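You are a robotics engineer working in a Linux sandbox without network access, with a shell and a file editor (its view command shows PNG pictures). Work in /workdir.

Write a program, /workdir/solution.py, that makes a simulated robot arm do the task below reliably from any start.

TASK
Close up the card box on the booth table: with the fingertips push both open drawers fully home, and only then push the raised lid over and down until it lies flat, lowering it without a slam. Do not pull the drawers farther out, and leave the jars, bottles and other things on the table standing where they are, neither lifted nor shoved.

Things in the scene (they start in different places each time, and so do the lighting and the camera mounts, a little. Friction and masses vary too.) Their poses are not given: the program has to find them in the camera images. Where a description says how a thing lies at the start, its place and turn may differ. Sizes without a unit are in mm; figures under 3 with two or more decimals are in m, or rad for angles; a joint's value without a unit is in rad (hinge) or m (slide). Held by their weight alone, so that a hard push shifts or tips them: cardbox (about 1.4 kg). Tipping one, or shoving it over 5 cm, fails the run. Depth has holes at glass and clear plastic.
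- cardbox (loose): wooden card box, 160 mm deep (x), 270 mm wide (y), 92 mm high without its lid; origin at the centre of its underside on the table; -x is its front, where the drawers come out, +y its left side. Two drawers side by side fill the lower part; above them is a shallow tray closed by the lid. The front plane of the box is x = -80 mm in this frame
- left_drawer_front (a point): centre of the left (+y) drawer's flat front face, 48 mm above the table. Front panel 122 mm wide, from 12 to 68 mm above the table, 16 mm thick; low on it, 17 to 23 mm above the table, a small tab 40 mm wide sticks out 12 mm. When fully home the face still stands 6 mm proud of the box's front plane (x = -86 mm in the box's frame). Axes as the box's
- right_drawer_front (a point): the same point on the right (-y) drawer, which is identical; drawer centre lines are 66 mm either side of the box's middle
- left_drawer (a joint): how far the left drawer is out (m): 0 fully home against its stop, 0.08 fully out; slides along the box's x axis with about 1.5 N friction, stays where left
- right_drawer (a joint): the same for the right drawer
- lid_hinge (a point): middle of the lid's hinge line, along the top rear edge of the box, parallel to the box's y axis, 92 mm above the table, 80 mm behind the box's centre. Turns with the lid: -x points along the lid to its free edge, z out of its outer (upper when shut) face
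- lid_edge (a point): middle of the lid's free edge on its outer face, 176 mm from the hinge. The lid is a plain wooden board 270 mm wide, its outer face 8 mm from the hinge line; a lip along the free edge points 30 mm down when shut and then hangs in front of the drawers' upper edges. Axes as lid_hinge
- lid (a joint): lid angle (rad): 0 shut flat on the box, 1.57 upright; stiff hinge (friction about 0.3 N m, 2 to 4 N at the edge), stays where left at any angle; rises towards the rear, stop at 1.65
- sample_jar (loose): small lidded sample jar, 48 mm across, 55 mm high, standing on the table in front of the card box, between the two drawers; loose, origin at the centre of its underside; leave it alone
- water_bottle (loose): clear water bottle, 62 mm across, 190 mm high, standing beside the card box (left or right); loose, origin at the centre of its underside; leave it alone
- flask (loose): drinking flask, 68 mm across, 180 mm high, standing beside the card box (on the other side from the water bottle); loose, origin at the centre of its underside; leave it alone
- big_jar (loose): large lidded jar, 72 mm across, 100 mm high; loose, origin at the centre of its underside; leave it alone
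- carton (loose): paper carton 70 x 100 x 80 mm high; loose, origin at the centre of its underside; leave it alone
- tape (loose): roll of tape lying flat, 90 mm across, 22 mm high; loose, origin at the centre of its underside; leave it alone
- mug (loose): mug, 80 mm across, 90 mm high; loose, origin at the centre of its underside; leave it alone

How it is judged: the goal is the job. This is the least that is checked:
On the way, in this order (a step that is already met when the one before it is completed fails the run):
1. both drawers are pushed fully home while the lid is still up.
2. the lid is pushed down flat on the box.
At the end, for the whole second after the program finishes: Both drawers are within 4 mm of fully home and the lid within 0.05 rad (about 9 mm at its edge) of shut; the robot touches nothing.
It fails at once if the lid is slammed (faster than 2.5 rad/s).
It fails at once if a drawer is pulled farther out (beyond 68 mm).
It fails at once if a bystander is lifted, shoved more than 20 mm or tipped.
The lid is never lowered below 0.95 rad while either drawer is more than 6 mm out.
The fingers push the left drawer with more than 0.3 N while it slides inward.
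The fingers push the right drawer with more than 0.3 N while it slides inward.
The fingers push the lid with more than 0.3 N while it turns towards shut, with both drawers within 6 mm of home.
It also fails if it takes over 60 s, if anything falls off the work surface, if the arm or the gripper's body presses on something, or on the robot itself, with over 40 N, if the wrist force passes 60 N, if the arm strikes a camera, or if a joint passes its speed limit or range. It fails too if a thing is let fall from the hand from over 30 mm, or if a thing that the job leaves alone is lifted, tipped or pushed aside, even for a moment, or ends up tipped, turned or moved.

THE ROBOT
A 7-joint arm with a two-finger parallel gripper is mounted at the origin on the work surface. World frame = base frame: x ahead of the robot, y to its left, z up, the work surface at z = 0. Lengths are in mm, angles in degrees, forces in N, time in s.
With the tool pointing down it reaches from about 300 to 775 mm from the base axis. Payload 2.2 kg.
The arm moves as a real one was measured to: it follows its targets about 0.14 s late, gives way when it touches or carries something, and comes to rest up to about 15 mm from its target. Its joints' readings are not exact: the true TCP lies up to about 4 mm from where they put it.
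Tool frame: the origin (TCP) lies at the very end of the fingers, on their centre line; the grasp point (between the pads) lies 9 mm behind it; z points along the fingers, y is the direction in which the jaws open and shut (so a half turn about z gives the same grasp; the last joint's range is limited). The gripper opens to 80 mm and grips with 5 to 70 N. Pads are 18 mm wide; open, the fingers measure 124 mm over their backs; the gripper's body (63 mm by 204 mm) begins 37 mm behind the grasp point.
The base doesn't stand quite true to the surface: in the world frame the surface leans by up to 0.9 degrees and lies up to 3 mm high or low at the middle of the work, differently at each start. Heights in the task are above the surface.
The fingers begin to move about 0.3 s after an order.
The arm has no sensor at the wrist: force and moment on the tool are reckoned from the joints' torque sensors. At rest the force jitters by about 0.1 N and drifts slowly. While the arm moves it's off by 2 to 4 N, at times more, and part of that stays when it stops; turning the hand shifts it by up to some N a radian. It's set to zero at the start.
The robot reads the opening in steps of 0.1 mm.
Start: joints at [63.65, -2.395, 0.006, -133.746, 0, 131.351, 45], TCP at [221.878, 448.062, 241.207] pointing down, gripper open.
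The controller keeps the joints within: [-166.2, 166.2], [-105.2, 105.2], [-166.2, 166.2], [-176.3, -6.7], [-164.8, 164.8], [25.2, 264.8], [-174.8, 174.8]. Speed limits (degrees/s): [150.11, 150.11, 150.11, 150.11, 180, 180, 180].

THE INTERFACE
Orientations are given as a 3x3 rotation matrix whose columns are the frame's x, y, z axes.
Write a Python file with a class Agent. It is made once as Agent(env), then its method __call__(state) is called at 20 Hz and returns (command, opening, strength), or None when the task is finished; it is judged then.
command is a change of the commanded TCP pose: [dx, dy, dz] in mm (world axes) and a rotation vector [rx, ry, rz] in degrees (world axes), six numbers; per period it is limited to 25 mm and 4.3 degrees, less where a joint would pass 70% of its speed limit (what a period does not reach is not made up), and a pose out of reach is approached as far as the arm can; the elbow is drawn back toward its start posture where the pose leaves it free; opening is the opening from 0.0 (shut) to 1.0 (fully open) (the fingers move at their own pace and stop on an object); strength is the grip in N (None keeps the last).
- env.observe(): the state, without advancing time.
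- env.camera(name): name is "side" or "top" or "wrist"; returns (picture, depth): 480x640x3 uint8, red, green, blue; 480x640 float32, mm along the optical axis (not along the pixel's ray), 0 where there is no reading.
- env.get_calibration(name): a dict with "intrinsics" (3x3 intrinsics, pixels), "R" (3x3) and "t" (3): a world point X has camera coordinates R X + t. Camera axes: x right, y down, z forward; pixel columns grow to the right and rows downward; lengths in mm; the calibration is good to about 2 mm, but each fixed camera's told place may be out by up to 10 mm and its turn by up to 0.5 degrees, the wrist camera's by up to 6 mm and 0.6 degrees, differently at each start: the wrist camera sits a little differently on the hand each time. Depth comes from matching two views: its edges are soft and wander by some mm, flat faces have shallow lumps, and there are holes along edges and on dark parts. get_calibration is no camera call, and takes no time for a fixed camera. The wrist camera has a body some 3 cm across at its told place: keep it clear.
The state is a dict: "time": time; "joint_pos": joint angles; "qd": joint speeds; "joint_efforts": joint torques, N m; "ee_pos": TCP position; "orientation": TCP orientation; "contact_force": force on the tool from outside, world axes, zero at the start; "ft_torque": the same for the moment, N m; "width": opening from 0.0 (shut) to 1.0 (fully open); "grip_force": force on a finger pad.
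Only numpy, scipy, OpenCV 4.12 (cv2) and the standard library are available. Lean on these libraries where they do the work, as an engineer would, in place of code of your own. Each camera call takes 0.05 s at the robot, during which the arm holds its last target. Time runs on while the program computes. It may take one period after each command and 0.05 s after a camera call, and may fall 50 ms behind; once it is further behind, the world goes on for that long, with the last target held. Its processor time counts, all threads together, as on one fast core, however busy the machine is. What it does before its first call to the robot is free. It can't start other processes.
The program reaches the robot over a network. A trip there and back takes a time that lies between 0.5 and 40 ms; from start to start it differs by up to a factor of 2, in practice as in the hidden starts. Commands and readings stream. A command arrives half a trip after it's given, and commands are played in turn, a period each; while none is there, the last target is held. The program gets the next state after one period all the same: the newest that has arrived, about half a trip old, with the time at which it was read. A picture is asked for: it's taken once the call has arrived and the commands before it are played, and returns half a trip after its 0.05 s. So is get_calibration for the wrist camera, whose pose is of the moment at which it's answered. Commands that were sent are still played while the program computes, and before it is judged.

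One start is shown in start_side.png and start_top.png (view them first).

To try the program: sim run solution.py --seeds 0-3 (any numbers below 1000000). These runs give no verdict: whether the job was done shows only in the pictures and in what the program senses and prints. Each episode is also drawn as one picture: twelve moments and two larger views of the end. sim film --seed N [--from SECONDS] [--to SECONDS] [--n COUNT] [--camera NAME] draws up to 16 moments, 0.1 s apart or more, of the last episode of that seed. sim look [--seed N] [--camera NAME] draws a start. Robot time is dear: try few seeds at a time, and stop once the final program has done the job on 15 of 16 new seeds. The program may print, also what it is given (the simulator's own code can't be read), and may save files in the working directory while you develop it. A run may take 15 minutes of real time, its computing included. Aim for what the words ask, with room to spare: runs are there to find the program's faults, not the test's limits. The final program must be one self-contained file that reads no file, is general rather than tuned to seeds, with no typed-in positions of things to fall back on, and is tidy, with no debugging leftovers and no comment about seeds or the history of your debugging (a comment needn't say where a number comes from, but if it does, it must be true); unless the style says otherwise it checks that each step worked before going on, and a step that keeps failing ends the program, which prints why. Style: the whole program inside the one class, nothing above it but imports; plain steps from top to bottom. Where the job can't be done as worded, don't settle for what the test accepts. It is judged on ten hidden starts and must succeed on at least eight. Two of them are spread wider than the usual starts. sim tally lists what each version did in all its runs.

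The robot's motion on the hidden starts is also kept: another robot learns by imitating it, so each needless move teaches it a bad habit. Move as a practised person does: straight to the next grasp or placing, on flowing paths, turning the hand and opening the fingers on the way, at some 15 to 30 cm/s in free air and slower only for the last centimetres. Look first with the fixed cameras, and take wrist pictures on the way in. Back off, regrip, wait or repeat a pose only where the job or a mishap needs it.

View /workdir/start_side.png

View /workdir/start_top.png

```bash
cd /workdir; ls -la; sim --help; sim run --help; sim look --help; sim film --help; python3 -c "import matplotlib; print('mpl')"; nproc
```

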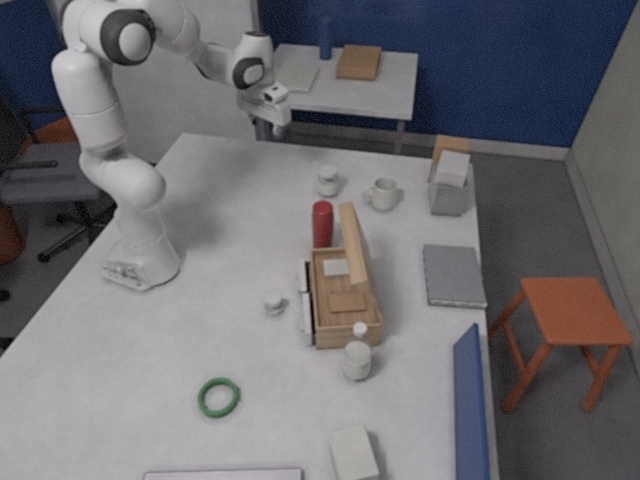

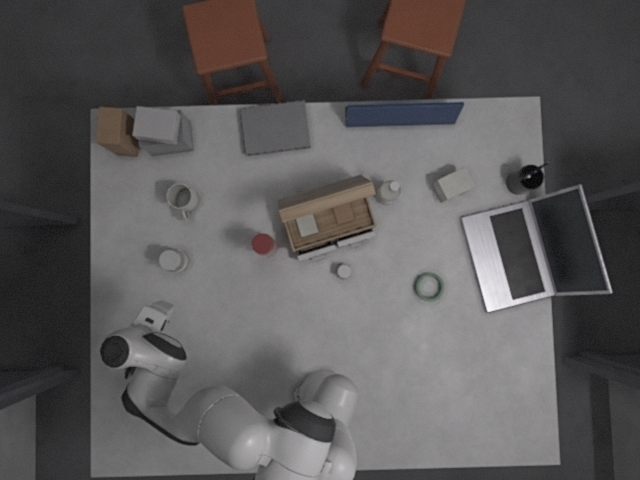

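```text
total 792
drwxr-xr-x  3 agent agent   4096 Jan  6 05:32 .
drwxr-xr-x 23 root  root    4096 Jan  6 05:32 ..
drwxr-xr-x  2 agent agent   4096 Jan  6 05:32 pics
-rw-r--r--  1 agent agent 422979 Jan  1  1970 start_side.png
-rw-r--r--  1 agent agent 371714 Jan  1  1970 start_top.png
usage: sim [-h] {run,look,film,tally} ...

positional arguments:
  {run,look,film,tally}

options:
  -h, --help            show this help message and exit
usage: sim run [-h] [--seeds SEEDS] [--film] program

positional arguments:
  program

options:
  -h, --help     show this help message and exit
  --seeds SEEDS
  --film
usage: sim look [-h] [--seed SEED] [--camera CAMERA]

options:
  -h, --help       show this help message and exit
  --seed SEED
  --camera CAMERA
usage: sim film [-h] [--seed SEED] [--from START] [--to STOP] [--n N]
                [--camera CAMERA]

options:
  -h, --help       show this help message and exit
  --seed SEED
  --from START
  --to STOP
  --n N
  --camera CAMERA
4
Traceback (most recent call last):
  File "<string>", line 1, in <module>
    import matplotlib; print('mpl')
    ^^^^^^^^^^^^^^^^^
ModuleNotFoundError: No module named 'matplotlib'
```

```bash
cd /workdir; mkdir -p data; cat > grab.py <<'E'
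import numpy as np, pickle, time, os
class Agent:
    def __init__(s, env):
        d={}
        for n in ("top","side","wrist"):
            d[n]=(env.camera(n),env.get_calibration(n))
        d['state']=env.observe()
        k=int(time.time()*1000)
        pickle.dump(d,open(f"/workdir/data/g{k}.pkl","wb"))
        print(k,d['state'],[d[n][1] for n in ("top","side","wrist")])
    def __call__(s,st): return None
E
sim run grab.py --seeds 0-7; ls -la data pics; sim tally
```

```text
seed 0: ran (1.46 s)
  peaks (forces smoothed over 0.04 s; joint_speed as a share of its limit): {'wrist_N': 0.03, 'joint_speed': 0.0}
  printed:
    1799213584009 {'time': 0.1583, 'joint_pos': array([ 6.36493236e+01, -2.39062864e+00,  7.98963780e-03, -1.33772542e+02,
           -1.24339051e-03,  1.31334796e+02,  4.50001829e+01]), 'qd': array([ 0.00699994, -0.00358788,  0.00715972,  0.01611555, -0.01404827,
           -0.02665637,  0.02541689]), 'joint_efforts': array([ -0.10970033, -26.89680218,  -0.13801283,  20.75783269,
             0.47310641,   2.31671935,  -0.05542509]), 'ee_pos': array([221.75154217, 447.83329744, 240.94250875]), 'orientation': array([[ 4.43729987e-01,  8.96160465e-01, -3.45089943e-04],
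           [ 8.96160154e-01, -4.43730121e-01, -7.46757958e-04],
           [-8.22341761e-04,  2.21030426e-05, -9.99999662e-01]]), 'contact_force': array([-0.04019504, -0.00189856, -0.03489774]), 'ft_torque': array([-0.00593614, -0.00062238,  0.00170033]), 'grip_force': 0.0, 'width': 1.000248447204969} [{'intrinsics': array([[485.68889923,   0.        , 313.05262646],
           [  0.        , 485.68889923, 243.14810316],
           [  0.        ,   0.        ,   1.        ]]), 'R': array([[-0.01019923, -0.99992185, -0.00723002],
           [-0.99742495,  0.01068654, -0.07091733],
           [ 0.07098905,  0.0064881 , -0.99745599]]), 't': array([  22.37861286,  498.74345514, 1550.40571313])}, {'intrinsics': array([[442.44540921,   0.        , 318.97118888],
           [  0.        , 442.44540921, 239.65636957],
           [  0.        ,   0.        ,   1.        ]]), 'R': array([[ 0.97397757,  0.22656555,  0.005979  ],
           [ 0.15700568, -0.65545315, -0.73873566],
           [-0.1634531 ,  0.7204507 , -0.67396874]]), 't': array([-477.60749826,   62.55019256, 1317.83196538])}, {'intrinsics': array([[496.30644656,   0.        , 327.03660054],
           [  0.        , 496.30644656, 238.65185781],
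           [  0.        ,   0.        ,   1.        ]]), 'R': array([[ 8.95836759e-01, -4.44383196e-01,  2.75379129e-04],
           [-4.19038471e-01, -8.44537451e-01,  3.33411538e-01],
           [-1.47929917e-01, -2.98797706e-01, -9.42781348e-01]]), 't': array([ 13.79960495, 428.10397015, 504.79599432])}]
seed 1: ran (1.46 s)
  peaks (forces smoothed over 0.04 s; joint_speed as a share of its limit): {'wrist_N': 0.02, 'joint_speed': 0.0}
  printed:
    1799213584021 {'time': 0.1583, 'joint_pos': array([ 6.36482770e+01, -2.39390849e+00,  5.72958550e-03, -1.33773286e+02,
           -8.34603965e-04,  1.31336504e+02,  4.50017611e+01]), 'qd': array([-0.03728101, -0.03687909, -0.00647344, -0.04651448,  0.00797233,
           -0.01020372,  0.01299287]), 'joint_efforts': array([ -0.31834765, -26.5601237 ,  -0.35205958,  20.89765383,
             0.48197678,   2.31826835,  -0.06580678]), 'ee_pos': array([221.77942341, 447.82670133, 240.96814112]), 'orientation': array([[ 4.43810605e-01,  8.96120553e-01, -3.18538794e-04],
           [ 8.96120297e-01, -4.43810719e-01, -6.77270694e-04],
           [-7.48287120e-04,  1.51308383e-05, -9.99999720e-01]]), 'contact_force': array([-0.01918838,  0.04800746,  0.00588317]), 'ft_torque': array([0.00054439, 0.00442565, 0.00678797]), 'grip_force': 0.0, 'width': 1.000248447204969} [{'intrinsics': array([[485.68889923,   0.        , 313.05262646],
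           [  0.        , 485.68889923, 243.14810316],
           [  0.        ,   0.        ,   1.        ]]), 'R': array([[-0.02007014, -0.99978756, -0.00469228],
           [-0.99755055,  0.02033934, -0.06692694],
           [ 0.06700816,  0.00333755, -0.99774684]]), 't': array([  48.80511136,  489.96991526, 1568.97631255])}, {'intrinsics': array([[442.44540921,   0.        , 318.97118888],
           [  0.        , 442.44540921, 239.65636957],
           [  0.        ,   0.        ,   1.        ]]), 'R': array([[ 0.97898425,  0.20091132, -0.0349926 ],
           [ 0.11375653, -0.68039558, -0.72396223],
           [-0.16926102,  0.70476698, -0.68895153]]), 't': array([-478.09179375,   84.29080169, 1321.11320248])}, {'intrinsics': array([[496.30644656,   0.        , 327.03660054],
           [  0.        , 496.30644656, 238.65185781],
           [  0.        ,   0.        ,   1.        ]]), 'R': array([[ 8.95836605e-01, -4.44383508e-01,  2.75249812e-04],
           [-4.19038426e-01, -8.44536718e-01,  3.33413451e-01],
           [-1.47930980e-01, -2.98799314e-01, -9.42780672e-01]]), 't': array([ 13.79912397, 428.10143571, 504.79390737])}]
seed 2: ran (1.46 s)
  peaks (forces smoothed over 0.04 s; joint_speed as a share of its limit): {'wrist_N': 0.03, 'joint_speed': 0.0}
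  printed:
    1799213583994 {'time': 0.1583, 'joint_pos': array([ 6.36531834e+01, -2.39545333e+00,  3.39959573e-03, -1.33773980e+02,
            1.46612446e-03,  1.31337501e+02,  4.49977841e+01]), 'qd': array([-0.00228488,  0.01334642,  0.00040826, -0.04326155, -0.04922376,
           -0.0192187 , -0.0151348 ]), 'joint_efforts': array([ -0.04491431, -26.9436459 ,  -0.07986664,  20.74131862,
             0.46905773,   2.30794441,  -0.06615439]), 'ee_pos': array([221.7558845 , 447.83982986, 240.97793223]), 'orientation': array([[ 4.43731852e-01,  8.96159546e-01, -3.32732923e-04],
           [ 8.96159322e-01, -4.43731977e-01, -6.34243609e-04],
           [-7.16027702e-04, -1.67476194e-05, -9.99999744e-01]]), 'contact_force': array([-0.05612619,  0.00755187, -0.00688723]), 'ft_torque': array([-0.00266153, -0.00570468, -0.00559581]), 'grip_force': 0.0, 'width': 1.000248447204969} [{'intrinsics': array([[485.68889923,   0.        , 313.05262646],
           [  0.        , 485.68889923, 243.14810316],
           [  0.        ,   0.        ,   1.        ]]), 'R': array([[ 0.01392337, -0.99985631,  0.0096693 ],
           [-0.9966262 , -0.01465934, -0.08075471],
           [ 0.08088486, -0.00851231, -0.9966871 ]]), 't': array([   9.83505877,  504.35721033, 1570.89565305])}, {'intrinsics': array([[442.44540921,   0.        , 318.97118888],
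           [  0.        , 442.44540921, 239.65636957],
           [  0.        ,   0.        ,   1.        ]]), 'R': array([[ 0.97559878,  0.21877476,  0.01856412],
           [ 0.16682574, -0.68365031, -0.71048675],
           [-0.1427452 ,  0.69624698, -0.70346567]]), 't': array([-495.67049716,   43.74555337, 1322.1610738 ])}, {'intrinsics': array([[496.30644656,   0.        , 327.03660054],
           [  0.        , 496.30644656, 238.65185781],
           [  0.        ,   0.        ,   1.        ]]), 'R': array([[ 8.95836603e-01, -4.44383511e-01,  2.75299515e-04],
           [-4.19038833e-01, -8.44537495e-01,  3.33410973e-01],
           [-1.47929838e-01, -2.98797114e-01, -9.42781548e-01]]), 't': array([ 13.80080872, 428.10868747, 504.79179791])}]
seed 3: ran (1.46 s)
  peaks (forces smoothed over 0.04 s; joint_speed as a share of its limit): {'wrist_N': 0.02, 'joint_speed': 0.0}
  printed:
    1799213583999 {'time': 0.1583, 'joint_pos': array([ 6.36493926e+01, -2.39577058e+00,  5.93636489e-03, -1.33774723e+02,
           -1.81473915e-03,  1.31337782e+02,  4.49992454e+01]), 'qd': array([-0.01200342, -0.00223241, -0.02097041,  0.02736381,  0.01223802,
           -0.0158869 ,  0.0061817 ]), 'joint_efforts': array([  0.2848476 , -26.93949064,   0.27013851,  20.72638419,
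             0.47288686,   2.29908313,  -0.068026  ]), 'ee_pos': array([221.7696564 , 447.82882938, 240.97554701]), 'orientation': array([[ 4.43740463e-01,  8.96155297e-01, -2.93677994e-04],
           [ 8.96155057e-01, -4.43740559e-01, -6.56396160e-04],
           [-7.18549733e-04,  2.80885160e-05, -9.99999741e-01]]), 'contact_force': array([-0.06755954,  0.05107625,  0.01166546]), 'ft_torque': array([3.41560100e-05, 1.10147505e-02, 1.18033928e-03]), 'grip_force': 0.0, 'width': 1.000248447204969} [{'intrinsics': array([[485.68889923,   0.        , 313.05262646],
           [  0.        , 485.68889923, 243.14810316],
           [  0.        ,   0.        ,   1.        ]]), 'R': array([[ 0.02364825, -0.99968786, -0.00805822],
           [-0.99752718, -0.02306198, -0.06639031],
           [ 0.06618375,  0.00960831, -0.99776119]]), 't': array([  28.04057638,  474.44143102, 1575.11779165])}, {'intrinsics': array([[442.44540921,   0.        , 318.97118888],
           [  0.        , 442.44540921, 239.65636957],
           [  0.        ,   0.        ,   1.        ]]), 'R': array([[ 0.97471595,  0.22235675,  0.02205227],
           [ 0.16953558, -0.67164408, -0.72121558],
           [-0.14555587,  0.70671897, -0.69235958]]), 't': array([-469.67358345,   54.33687038, 1287.18876617])}, {'intrinsics': array([[496.30644656,   0.        , 327.03660054],
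           [  0.        , 496.30644656, 238.65185781],
           [  0.        ,   0.        ,   1.        ]]), 'R': array([[ 8.95828350e-01, -4.44400148e-01,  2.74694940e-04],
           [-4.19054508e-01, -8.44530148e-01,  3.33409880e-01],
           [-1.47935412e-01, -2.98793135e-01, -9.42781935e-01]]), 't': array([ 13.80036271, 428.10640767, 504.79477366])}]
seed 4: ran (1.47 s)
  peaks (forces smoothed over 0.04 s; joint_speed as a share of its limit): {'wrist_N': 0.03, 'joint_speed': 0.0}
  printed:
    1799213587147 {'time': 0.1667, 'joint_pos': array([ 6.36510393e+01, -2.39566062e+00,  5.32040054e-03, -1.33774600e+02,
            1.53327469e-03,  1.31336985e+02,  4.49999588e+01]), 'qd': array([ 0.01020621, -0.01623698, -0.01544219, -0.01365064,  0.00606554,
            0.00800433, -0.00628766]), 'joint_efforts': array([ -0.18974115, -26.55609198,  -0.21426476,  20.89450727,
             0.48568919,   2.35207967,  -0.07224838]), 'ee_pos': array([221.75494251, 447.83349626, 240.97428731]), 'orientation': array([[ 4.43770074e-01,  8.96140618e-01, -3.39463012e-04],
           [ 8.96140383e-01, -4.43770203e-01, -6.49003481e-04],
           [-7.32241950e-04, -1.61981903e-05, -9.99999732e-01]]), 'contact_force': array([ 0.00914215,  0.01103772, -0.00091191]), 'ft_torque': array([-2.14358219e-03, -1.36762155e-02,  7.49272015e-05]), 'grip_force': 0.0, 'width': 1.000248447204969} [{'intrinsics': array([[485.68889923,   0.        , 313.05262646],
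           [  0.        , 485.68889923, 243.14810316],
           [  0.        ,   0.        ,   1.        ]]), 'R': array([[ 0.00930772, -0.99990712, -0.00995544],
           [-0.99727212, -0.00855323, -0.07331555],
           [ 0.07322359,  0.01061068, -0.9972591 ]]), 't': array([  35.24273253,  497.41955827, 1570.36168375])}, {'intrinsics': array([[442.44540921,   0.        , 318.97118888],
           [  0.        , 442.44540921, 239.65636957],
           [  0.        ,   0.        ,   1.        ]]), 'R': array([[ 0.96315027,  0.26879873, -0.00942373],
           [ 0.1768388 , -0.65926424, -0.73082057],
           [-0.20265637,  0.70222355, -0.68250457]]), 't': array([-443.24244956,   59.01777016, 1370.57879877])}, {'intrinsics': array([[496.30644656,   0.        , 327.03660054],
           [  0.        , 496.30644656, 238.65185781],
           [  0.        ,   0.        ,   1.        ]]), 'R': array([[ 8.95836681e-01, -4.44383353e-01,  2.75417994e-04],
           [-4.19038383e-01, -8.44536871e-01,  3.33413116e-01],
           [-1.47930638e-01, -2.98799110e-01, -9.42780790e-01]]), 't': array([ 13.79802176, 428.1007381 , 504.79355864])}]
seed 5: ran (1.46 s)
  peaks (forces smoothed over 0.04 s; joint_speed as a share of its limit): {'wrist_N': 0.04, 'joint_speed': 0.0}
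  printed:
    1799213586970 {'time': 0.1583, 'joint_pos': array([ 6.36488944e+01, -2.39208912e+00,  6.74426203e-03, -1.33773372e+02,
           -6.48956915e-04,  1.31337395e+02,  4.50007829e+01]), 'qd': array([-0.00671593,  0.06125348,  0.00113959,  0.03703819,  0.02419647,
           -0.00441799,  0.00462277]), 'joint_efforts': array([ -0.15618187, -26.96834436,  -0.19323466,  20.70071923,
             0.47236767,   2.31293914,  -0.06567452]), 'ee_pos': array([221.76636754, 447.83302036, 240.95299169]), 'orientation': array([[ 4.43771707e-01,  8.96139813e-01, -3.27899079e-04],
           [ 8.96139546e-01, -4.43771828e-01, -6.92396874e-04],
           [-7.65996779e-04,  1.34228108e-05, -9.99999707e-01]]), 'contact_force': array([-0.0444792 , -0.01593614,  0.00774926]), 'ft_torque': array([-0.0081288 ,  0.00034981,  0.00477135]), 'grip_force': 0.0, 'width': 1.000248447204969} [{'intrinsics': array([[485.68889923,   0.        , 313.05262646],
           [  0.        , 485.68889923, 243.14810316],
           [  0.        ,   0.        ,   1.        ]]), 'R': array([[-0.0188871 , -0.99982104,  0.00107844],
           [-0.99751271,  0.01877021, -0.0679417 ],
           [ 0.0679093 , -0.00235898, -0.99768871]]), 't': array([  27.76367966,  483.69704416, 1557.77042057])}, {'intrinsics': array([[442.44540921,   0.        , 318.97118888],
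           [  0.        , 442.44540921, 239.65636957],
           [  0.        ,   0.        ,   1.        ]]), 'R': array([[ 0.97982153,  0.19934676, -0.01451356],
           [ 0.12361272, -0.66143416, -0.73974641],
           [-0.15706581,  0.72302539, -0.67272922]]), 't': array([-465.93885012,   98.67340057, 1317.60344494])}, {'intrinsics': array([[496.30644656,   0.        , 327.03660054],
           [  0.        , 496.30644656, 238.65185781],
           [  0.        ,   0.        ,   1.        ]]), 'R': array([[ 8.95836593e-01, -4.44383530e-01,  2.75449767e-04],
           [-4.19038829e-01, -8.44537328e-01,  3.33411401e-01],
           [-1.47929908e-01, -2.98797557e-01, -9.42781397e-01]]), 't': array([ 13.80123967, 428.10819966, 504.79328573])}]
seed 6: ran (1.46 s)
  peaks (forces smoothed over 0.04 s; joint_speed as a share of its limit): {'wrist_N': 0.02, 'joint_speed': 0.0}
  printed:
    1799213587045 {'time': 0.1583, 'joint_pos': array([ 6.36493546e+01, -2.39314156e+00,  5.58443805e-03, -1.33772413e+02,
            1.63569835e-03,  1.31335474e+02,  4.49998924e+01]), 'qd': array([ 0.00650811, -0.00908927,  0.00831935, -0.01217331, -0.01256498,
            0.0030893 ,  0.00156611]), 'joint_efforts': array([ -0.29141174, -26.65347746,  -0.3417895 ,  20.85558434,
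             0.48298255,   2.33112559,  -0.07673912]), 'ee_pos': array([221.76849771, 447.83333223, 240.96643472]), 'orientation': array([[ 4.43792307e-01,  8.96129601e-01, -3.54789148e-04],
           [ 8.96129346e-01, -4.43792448e-01, -6.77310086e-04],
           [-7.64410362e-04, -1.73519615e-05, -9.99999708e-01]]), 'contact_force': array([-0.00326286,  0.0282795 ,  0.05431393]), 'ft_torque': array([-0.00732912, -0.00429166,  0.00055499]), 'grip_force': 0.0, 'width': 1.000248447204969} [{'intrinsics': array([[485.68889923,   0.        , 313.05262646],
           [  0.        , 485.68889923, 243.14810316],
           [  0.        ,   0.        ,   1.        ]]), 'R': array([[ 0.01433129, -0.99989459,  0.00233008],
           [-0.9986746 , -0.01442894, -0.04940504],
           [ 0.04943346, -0.00161895, -0.99877611]]), 't': array([   3.92787011,  497.73459446, 1573.49923522])}, {'intrinsics': array([[442.44540921,   0.        , 318.97118888],
           [  0.        , 442.44540921, 239.65636957],
           [  0.        ,   0.        ,   1.        ]]), 'R': array([[ 0.9663351 ,  0.25677841,  0.0161654 ],
           [ 0.18481038, -0.64903918, -0.73796562],
           [-0.17900166,  0.71610962, -0.67464466]]), 't': array([-468.85778609,   66.93438952, 1332.7403805 ])}, {'intrinsics': array([[496.30644656,   0.        , 327.03660054],
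           [  0.        , 496.30644656, 238.65185781],
           [  0.        ,   0.        ,   1.        ]]), 'R': array([[ 8.95836756e-01, -4.44383202e-01,  2.75392198e-04],
           [-4.19038190e-01, -8.44536858e-01,  3.33413394e-01],
           [-1.47930733e-01, -2.98799374e-01, -9.42780692e-01]]), 't': array([ 13.79916071, 428.10187541, 504.79457434])}]
seed 7: ran (1.46 s)
  peaks (forces smoothed over 0.04 s; joint_speed as a share of its limit): {'wrist_N': 0.04, 'joint_speed': 0.0}
  printed:
    1799213587057 {'time': 0.1583, 'joint_pos': array([ 6.36474129e+01, -2.39261773e+00,  6.31500453e-03, -1.33773615e+02,
            2.92014456e-04,  1.31338145e+02,  4.49994035e+01]), 'qd': array([ 0.02171919,  0.00811474, -0.01936819, -0.00728725,  0.02631211,
            0.01825853, -0.00371448]), 'joint_efforts': array([-6.46930764e-03, -2.70201358e+01, -2.52905270e-02,  2.06651631e+01,
            4.67698513e-01,  2.29664621e+00, -6.49837360e-02]), 'ee_pos': array([221.78058505, 447.82818871, 240.956929  ]), 'orientation': array([[ 4.43789737e-01,  8.96130883e-01, -3.31222884e-04],
           [ 8.96130632e-01, -4.43789861e-01, -6.70563397e-04],
           [-7.47905927e-04,  7.70181158e-07, -9.99999720e-01]]), 'contact_force': array([0.01384042, 0.04650502, 0.03657458]), 'ft_torque': array([ 0.01581471, -0.00095809,  0.0098985 ]), 'grip_force': 0.0, 'width': 1.000248447204969} [{'intrinsics': array([[485.68889923,   0.        , 313.05262646],
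           [  0.        , 485.68889923, 243.14810316],
           [  0.        ,   0.        ,   1.        ]]), 'R': array([[ 0.03178475, -0.99923723, -0.02268693],
           [-0.99518539, -0.02953405, -0.09345468],
           [ 0.09271336,  0.02554813, -0.99536502]]), 't': array([  26.26108624,  495.70277116, 1542.91559007])}, {'intrinsics': array([[442.44540921,   0.        , 318.97118888],
           [  0.        , 442.44540921, 239.65636957],
           [  0.        ,   0.        ,   1.        ]]), 'R': array([[ 0.97954769,  0.2008175 , -0.01259551],
           [ 0.12761018, -0.66841649, -0.73275852],
           [-0.15556978,  0.7161646 , -0.68037218]]), 't': array([-457.24086076,   80.12680355, 1328.58448898])}, {'intrinsics': array([[496.30644656,   0.        , 327.03660054],
           [  0.        , 496.30644656, 238.65185781],
           [  0.        ,   0.        ,   1.        ]]), 'R': array([[ 8.95836633e-01, -4.44383450e-01,  2.75442091e-04],
           [-4.19038880e-01, -8.44537626e-01,  3.33410581e-01],
           [-1.47929523e-01, -2.98796833e-01, -9.42781687e-01]]), 't': array([ 13.7975353 , 428.10450371, 504.79367456])}]
8 run
data:
total 50440
drwxr-xr-x 2 agent agent    4096 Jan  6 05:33 .
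drwxr-xr-x 4 agent agent    4096 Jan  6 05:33 ..
-rw-r--r-- 1 agent agent 6453213 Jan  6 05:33 g1799213583994.pkl
-rw-r--r-- 1 agent agent 6453213 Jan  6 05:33 g1799213583999.pkl
-rw-r--r-- 1 agent agent 6453213 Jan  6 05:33 g1799213584009.pkl
-rw-r--r-- 1 agent agent 6453213 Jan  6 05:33 g1799213584021.pkl
-rw-r--r-- 1 agent agent 6453213 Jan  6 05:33 g1799213586970.pkl
-rw-r--r-- 1 agent agent 6453213 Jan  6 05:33 g1799213587045.pkl
-rw-r--r-- 1 agent agent 6453213 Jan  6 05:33 g1799213587057.pkl
-rw-r--r-- 1 agent agent 6453213 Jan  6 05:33 g1799213587147.pkl

pics:
total 8
drwxr-xr-x 2 agent agent 4096 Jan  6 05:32 .
drwxr-xr-x 4 agent agent 4096 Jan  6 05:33 ..
version 1, grab.py: 8 runs, on seeds 0-7; peak wrist force 0 N, highest fall 0 mm, largest shift of a thing to be left alone 0 mm
The program as it stands hasn't run.
```

```bash
cd /workdir/data; mv g*584009.pkl s0.pkl; mv g*584021.pkl s1.pkl; mv g*583994.pkl s2.pkl; mv g*583999.pkl s3.pkl; mv g*587147.pkl s4.pkl; mv g*586970.pkl s5.pkl; mv g*587045.pkl s6.pkl; mv g*587057.pkl s7.pkl; cd ..
cat > vis.py <<'E'
import numpy as np,pickle,cv2
def cloud(dep,c):
    K=c['intrinsics'];v,u=np.mgrid[:480,:640]
    P=np.stack([(u-K[0,2])/K[0,0]*dep,(v-K[1,2])/K[1,1]*dep,dep],-1)
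    return (P-c['t'])@c['R']
if __name__=='__main__':
  for cam,(x0,y0) in (('top',(220,140)),('side',(240,180))):
    rows=[]
    for i in range(8):
        d=pickle.load(open(f'data/s{i}.pkl','rb'))
        (im,dep),c=d[cam]
        z=cloud(dep,c)[...,2]
        zz=cv2.applyColorMap(np.clip((z+20)*255/300,0,255).astype('u1'),cv2.COLORMAP_TURBO);zz[dep==0]=0
        rows.append(np.hstack([cv2.resize(a[y0:y0+200,x0:x0+200],None,fx=2,fy=2,interpolation=cv2.INTER_CUBIC) for a in (im[...,::-1],zz)]))
    cv2.imwrite(f'v_{cam}.png',np.vstack([np.hstack(rows[i:i+2]) for i in range(0,8,2)]))
E
python3 vis.py
```

View /workdir/v_top.png

View /workdir/v_side.png

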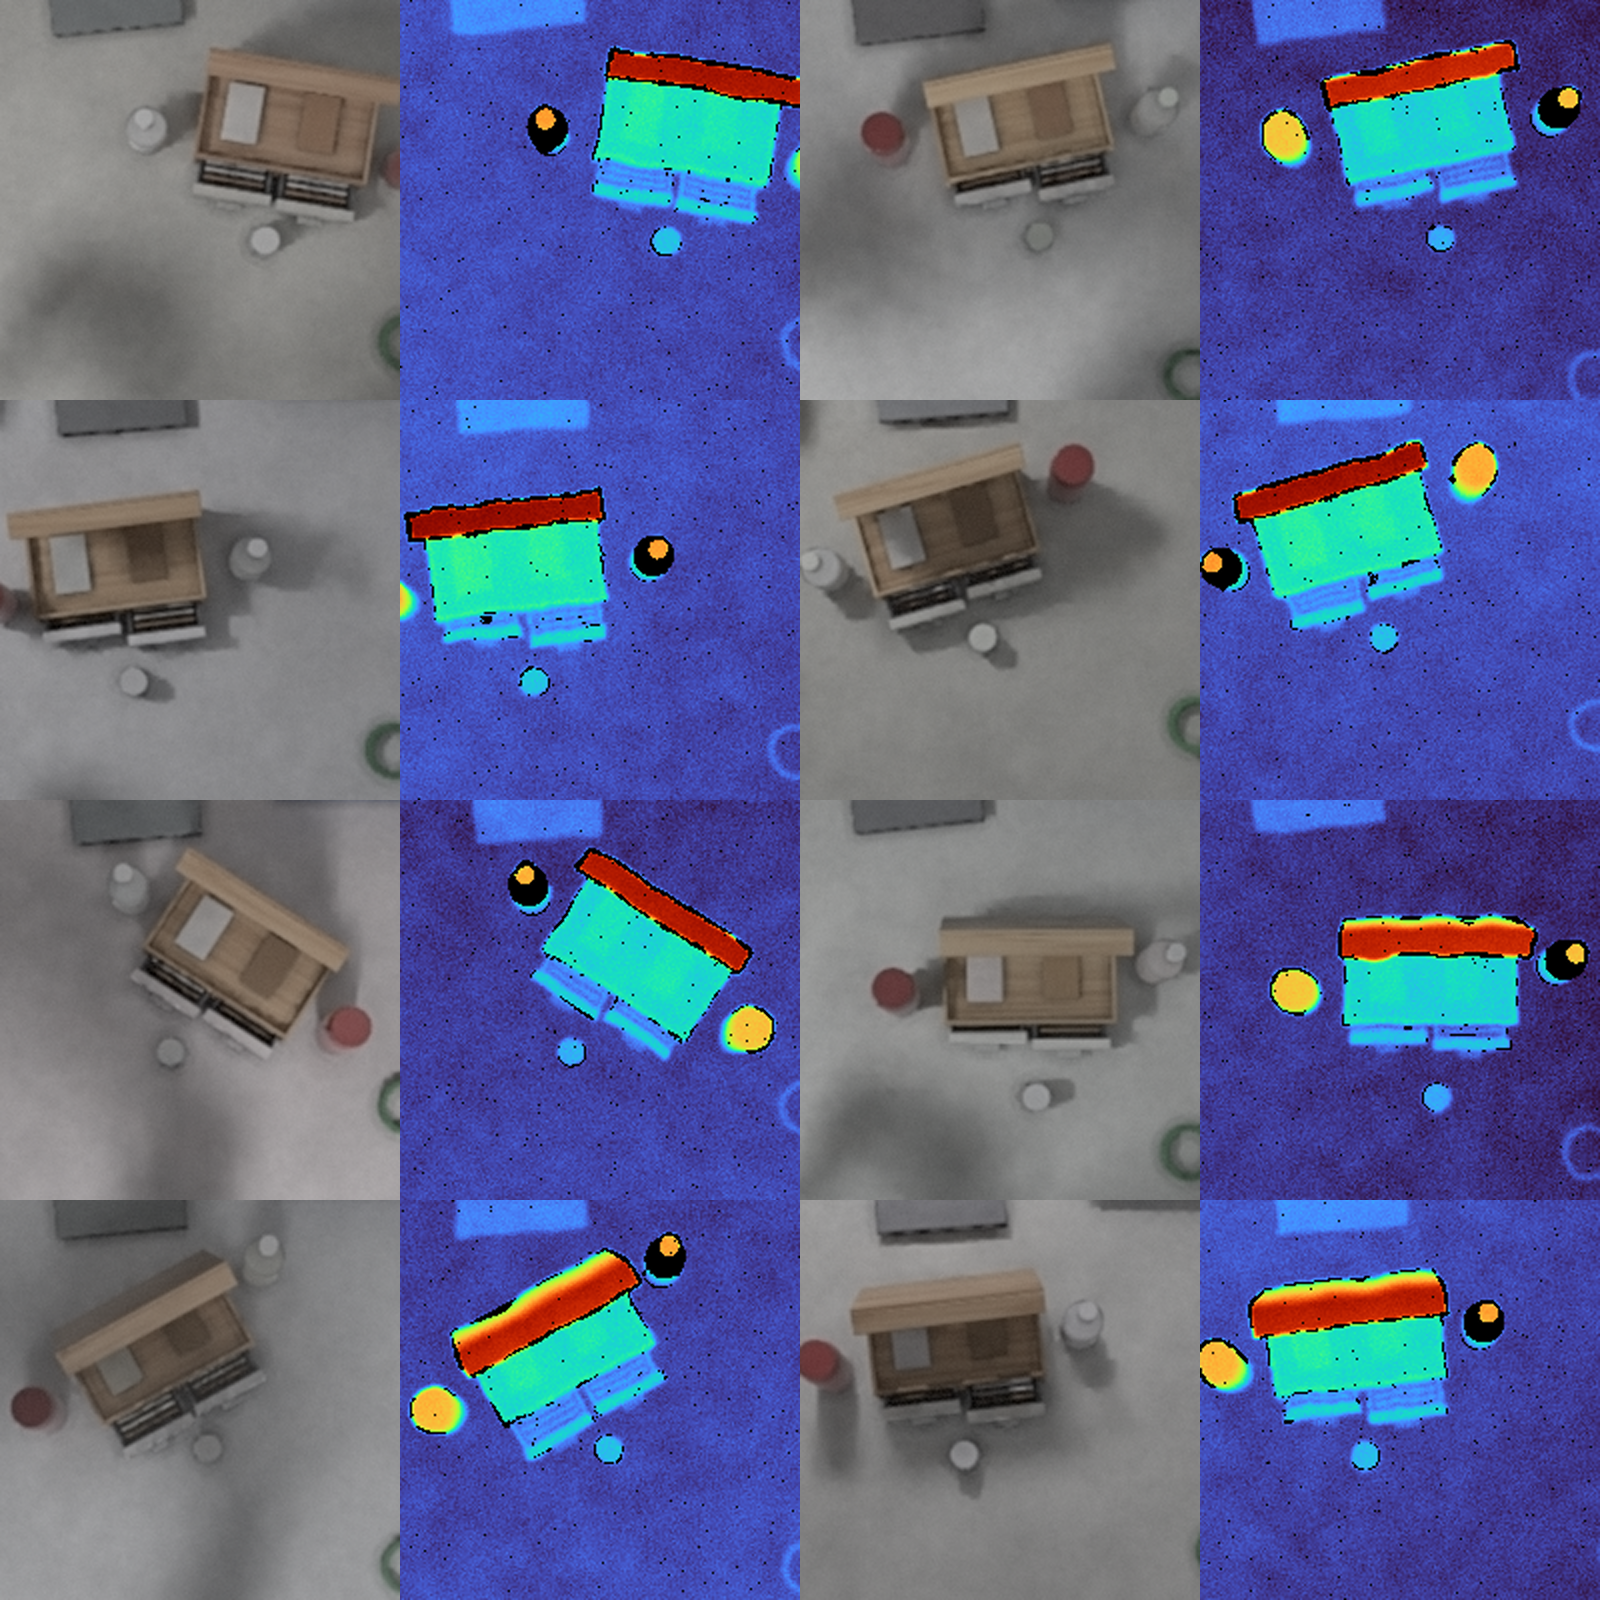

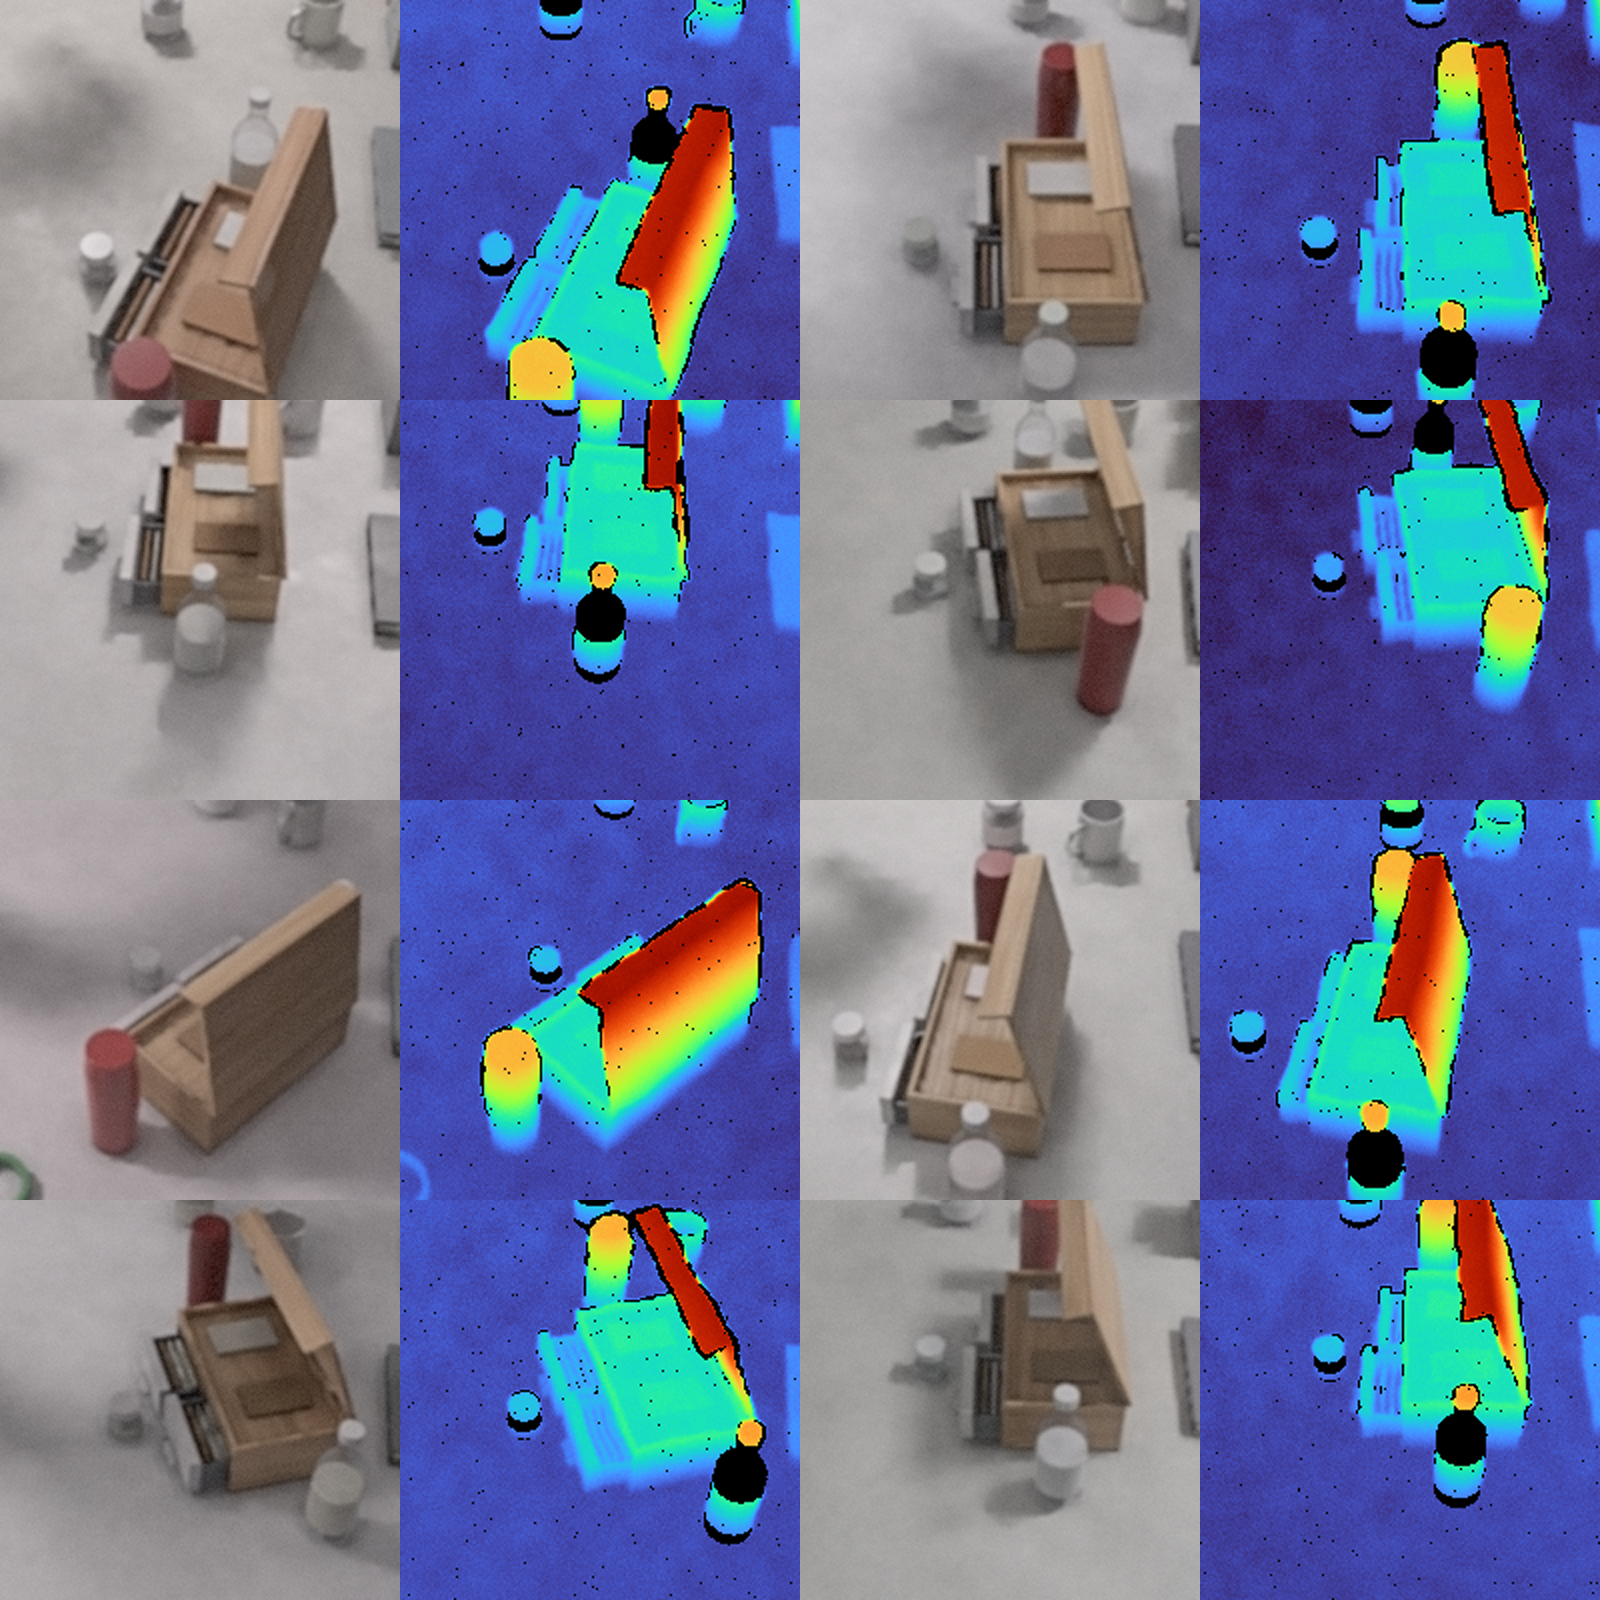

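```bash
cd /workdir; cat > per.py <<'E'
import numpy as np,pickle,cv2
from scipy import ndimage
from scipy.optimize import least_squares
from scipy.spatial.transform import Rotation as Rot
from vis import cloud
def survey(dep,c):
    P=cloud(dep,c);ok=dep>0
    reach=np.hypot(P[...,0],P[...,1])
    area=ok&(P[...,0]>250)&(reach<900)
    T=P[area&(abs(P[...,2])<35)][::10]
    A=np.c_[T[:,:2],np.ones(len(T))];k=np.ones(len(T),bool)
    for tol in (15,8,5,5):
        pl=np.linalg.lstsq(A[k],T[k,2],rcond=None)[0];k=abs(A@pl-T[:,2])<tol
    P[...,2]-=P[...,:2]@pl[:2]+pl[2]
    lab,n=ndimage.label(area&(P[...,2]>215)&(P[...,2]<295))
    best=None
    for i in range(1,n+1):
        Q=P[lab==i]
        if len(Q)<300: continue
        cen,size,ang=cv2.minAreaRect(Q[:,:2].astype('f4'))
        s=abs(max(size)-270)+abs(min(size)-45)
        if best is None or s<best[0]: best=(s,Q,size)
    Q=best[1];Q=Q[Q[:,2]>np.percentile(Q[:,2],90)-18]
    m=Q[:,:2].mean(0);ax=np.linalg.svd(Q[:,:2]-m,full_matrices=False)[2][1]
    if ax@m<0: ax=-ax
    yaw=np.arctan2(ax[1],ax[0]);R=Rot.from_euler('z',yaw).as_matrix()
    o=np.r_[m,0];L=(P[ok]-o)@R
    tray=L[(abs(L[:,1])<120)&(L[:,0]>-200)&(L[:,0]<0)&(L[:,2]>76)&(L[:,2]<105)]
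    fx=np.percentile(tray[:,0],1)
    o=o+R[:,0]*(fx+80)
    return o,yaw,pl,P,best[2],(Q-o)@R
if __name__=='__main__':
  ims=[]
  for i in range(8):
    d=pickle.load(open(f'data/s{i}.pkl','rb'));(im,dep),c=d['top']
    o,yaw,pl,P,size,Q=survey(dep,c);R=Rot.from_euler('z',yaw).as_matrix()
    L=(P[dep>0]-o)@R
    j=L[(L[:,0]<-150)&(L[:,0]>-280)&(abs(L[:,1])<60)&(L[:,2]>40)]
    bs=[np.median(L[(abs(L[:,0])<200)&(s*L[:,1]>150)&(s*L[:,1]<300)&(L[:,2]>165)],0).round() for s in(1,-1)]
    dr=[np.percentile(L[(L[:,0]>-170)&(L[:,0]<-80)&(abs(s*L[:,1]-85)<35)&(L[:,2]>40),0],3).round() for s in(1,-1)]
    print(i,o.round(),np.degrees(yaw).round(1),pl.round(3),np.round(size),'lip',Q.mean(0).round(),'jar',np.median(j,0).round(),bs,dr)
    img=np.full((450,400,3),255,'u1')
    S=(cloud(*[d['side'][0][1],d['side'][1]])[d['side'][0][1]>0]);S[:,2]-=S[:,:2]@pl[:2]+pl[2];S=(S-o)@R
    for X,col in((L,(255,0,0)),(S,(0,0,255))):
        X=X[(abs(X[:,1])<125)&(X[:,0]>-270)&(X[:,0]<125)&(X[:,2]<400)&(X[:,2]>-40)]
        img[(400-X[:,2]).astype(int),(X[:,0]+270).astype(int)]=col
    ims.append(img[100:])
  cv2.imwrite('v.png',np.vstack([np.hstack(ims[:4]),np.hstack(ims[4:])]))
E
python3 per.py
cat > kin.py <<'E'
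import numpy as np
from scipy.optimize import least_squares
from scipy.spatial.transform import Rotation as Rot
DH=[(0,333,0),(0,0,-90),(0,316,90),(82.5,0,90),(-82.5,384,-90),(0,0,90),(88,0,90)]
def fk(q):
    T=np.eye(4)
    for (a,d,al),t in zip(DH,np.radians(q)):
        ca,sa=np.cos(np.radians(al)),np.sin(np.radians(al));c,s=np.cos(t),np.sin(t)
        T=T@np.array([[c,-s,0,a],[s*ca,c*ca,-sa,-d*sa],[s*sa,c*sa,ca,d*ca],[0,0,0,1]])
    E=np.eye(4);E[:3,:3]=Rot.from_euler('z',-45,degrees=True).as_matrix();E[2,3]=107+112.4
    return T@E
q0=np.array([63.65,-2.395,0.006,-133.746,0,131.351,45])
def ik(p,R):
    f=lambda q:np.r_[fk(q)[:3,3]-p,300*Rot.from_matrix(fk(q)[:3,:3]@R.T).as_rotvec(),0.02*(q-q0)*[0,1,3,1,1,1,0]]
    r=least_squares(f,np.r_[0,q0[1:]]);return r.x.round(),np.linalg.norm(r.fun[:6]).round(1)
def tool(yaw,tilt): return Rot.from_euler('ZYX',[yaw,-tilt,180],degrees=True).as_matrix()
if __name__=='__main__':
    print(fk(q0))
    for r in (650,700,740,780):
        for t in (0,10,20): print(r,t,ik([r,0,300],tool(0,t)))
    for r in (300,350,450):
        for y in (-35,0,35): print(r,y,ik([r,0,50],tool(y,25)))
E
python3 kin.py
```

View /workdir/v.png

```text
0 [ 627. -146.    0.] -9.7 [-5.000e-03  6.000e-03  6.709e+00] [274.  42.] lip [ 33.  -0. 260.] jar [-190.    7.   54.] [array([-50., 215., 188.]), array([ -40., -195.,  177.])] [np.float64(-136.0), np.float64(-138.0)]
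1 [631. -18.   0.] 10.9 [-0.017  0.004  3.07 ] [ 44. 274.] lip [ 30.   0. 259.] jar [-196.    9.   51.] [array([  1., 212., 178.]), array([ -36., -211.,  186.])] [np.float64(-117.0), np.float64(-136.0)]
2 [574. 131.   0.] 7.9 [0.005 0.01  3.335] [ 42. 270.] lip [ 36.   0. 262.] jar [-195.   -4.   54.] [array([-46., 196., 180.]), array([ -26., -214.,  187.])] [np.float64(-118.0), np.float64(-140.0)]
3 [595. 109.   0.] 17.7 [ 0.011 -0.004  0.227] [ 40. 273.] lip [ 36.  -0. 260.] jar [-184.  -11.   52.] [array([-14., 198., 189.]), array([  14., -213.,  178.])] [np.float64(-135.0), np.float64(-120.0)]
4 [581. -48.   0.] -32.7 [-1.400e-02 -5.000e-03  6.249e+00] [270.  43.] lip [ 42.  -0. 262.] jar [-194.    9.   49.] [array([-14., 203., 188.]), array([ -21., -199.,  176.])] [np.float64(-129.0), np.float64(-119.0)]
5 [536. -49.   0.] -0.1 [-0.005  0.01  -3.876] [ 48. 268.] lip [ 23.   0. 258.] jar [-197.   -8.   51.] [array([-36., 203., 178.]), array([  12., -208.,  186.])] [np.float64(-110.0), np.float64(-123.0)]
6 [599.  63.   0.] 29.5 [-1.20e-02 -6.00e-03  8.19e+00] [ 49. 275.] lip [ 13.  -0. 253.] jar [-191.    8.   53.] [array([-16., 207., 179.]), array([  28., -209.,  190.])] [np.float64(-144.0), np.float64(-137.0)]
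7 [600.  93.   0.] 8.6 [ 0.011  0.009 -4.634] [ 51. 273.] lip [  8.  -0. 252.] jar [-186.    8.   53.] [array([-32., 200., 178.]), array([ -10., -199.,  189.])] [np.float64(-116.0), np.float64(-136.0)]
[[ 4.43759594e-01  8.96145871e-01  3.92150235e-06  2.21874738e+02]
 [ 8.96145871e-01 -4.43759594e-01 -1.94213161e-06  4.48061811e+02]
 [-2.28930729e-10  4.37607767e-06 -1.00000000e+00  2.41004989e+02]
 [ 0.00000000e+00  0.00000000e+00  0.00000000e+00  1.00000000e+00]]
650 0 (array([ -0.,  19.,   0., -96.,  -0., 115.,  45.]), np.float64(0.0))
650 10 (array([  -0.,   13.,    0., -107.,   -0.,  130.,   45.]), np.float64(0.0))
650 20 (array([  -0.,    9.,    0., -116.,   -0.,  145.,   45.]), np.float64(0.0))
700 0 (array([ -0.,  28.,   0., -81.,  -0., 110.,  45.]), np.float64(0.0))
700 10 (array([ -0.,  22.,   0., -94.,  -0., 126.,  45.]), np.float64(0.0))
700 20 (array([  -0.,   17.,    0., -105.,   -0.,  142.,   45.]), np.float64(0.0))
740 0 (array([ -0.,  38.,   0., -66.,  -0., 104.,  45.]), np.float64(0.0))
740 10 (array([ -0.,  30.,   0., -82.,  -0., 122.,  45.]), np.float64(0.0))
740 20 (array([ -0.,  24.,   0., -94.,  -0., 139.,  45.]), np.float64(0.0))
780 0 (array([ -0.,  55.,   0., -37.,  -0.,  92.,  45.]), np.float64(0.1))
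780 10 (array([ -0.,  39.,   0., -67.,  -0., 116.,  45.]), np.float64(0.0))
780 20 (array([ -0.,  32.,   0., -82.,  -0., 134.,  45.]), np.float64(0.0))
300 -35 (array([ -93.,  -53.,  104., -174.,  -49.,  220.,  152.]), np.float64(0.2))
300 0 (array([  -0.,   21.,    0., -180.,    0.,  226.,   45.]), np.float64(0.0))
300 35 (array([  93.,  -53., -104., -174.,   49.,  220.,  -62.]), np.float64(0.2))
350 -35 (array([  26.,   19.,   -4., -168.,   44.,  209.,   60.]), np.float64(0.0))
350 0 (array([  -0.,   19.,    0., -174.,    0.,  218.,   45.]), np.float64(0.0))
350 35 (array([ -26.,   19.,    4., -168.,  -44.,  209.,   30.]), np.float64(0.0))
450 -35 (array([  29.,   26.,   -9., -147.,   67.,  198.,   33.]), np.float64(0.1))
450 0 (array([  -0.,   22.,    0., -158.,    0.,  205.,   45.]), np.float64(0.0))
450 35 (array([ -29.,   26.,    9., -147.,  -67.,  198.,   57.]), np.float64(0.1))
```

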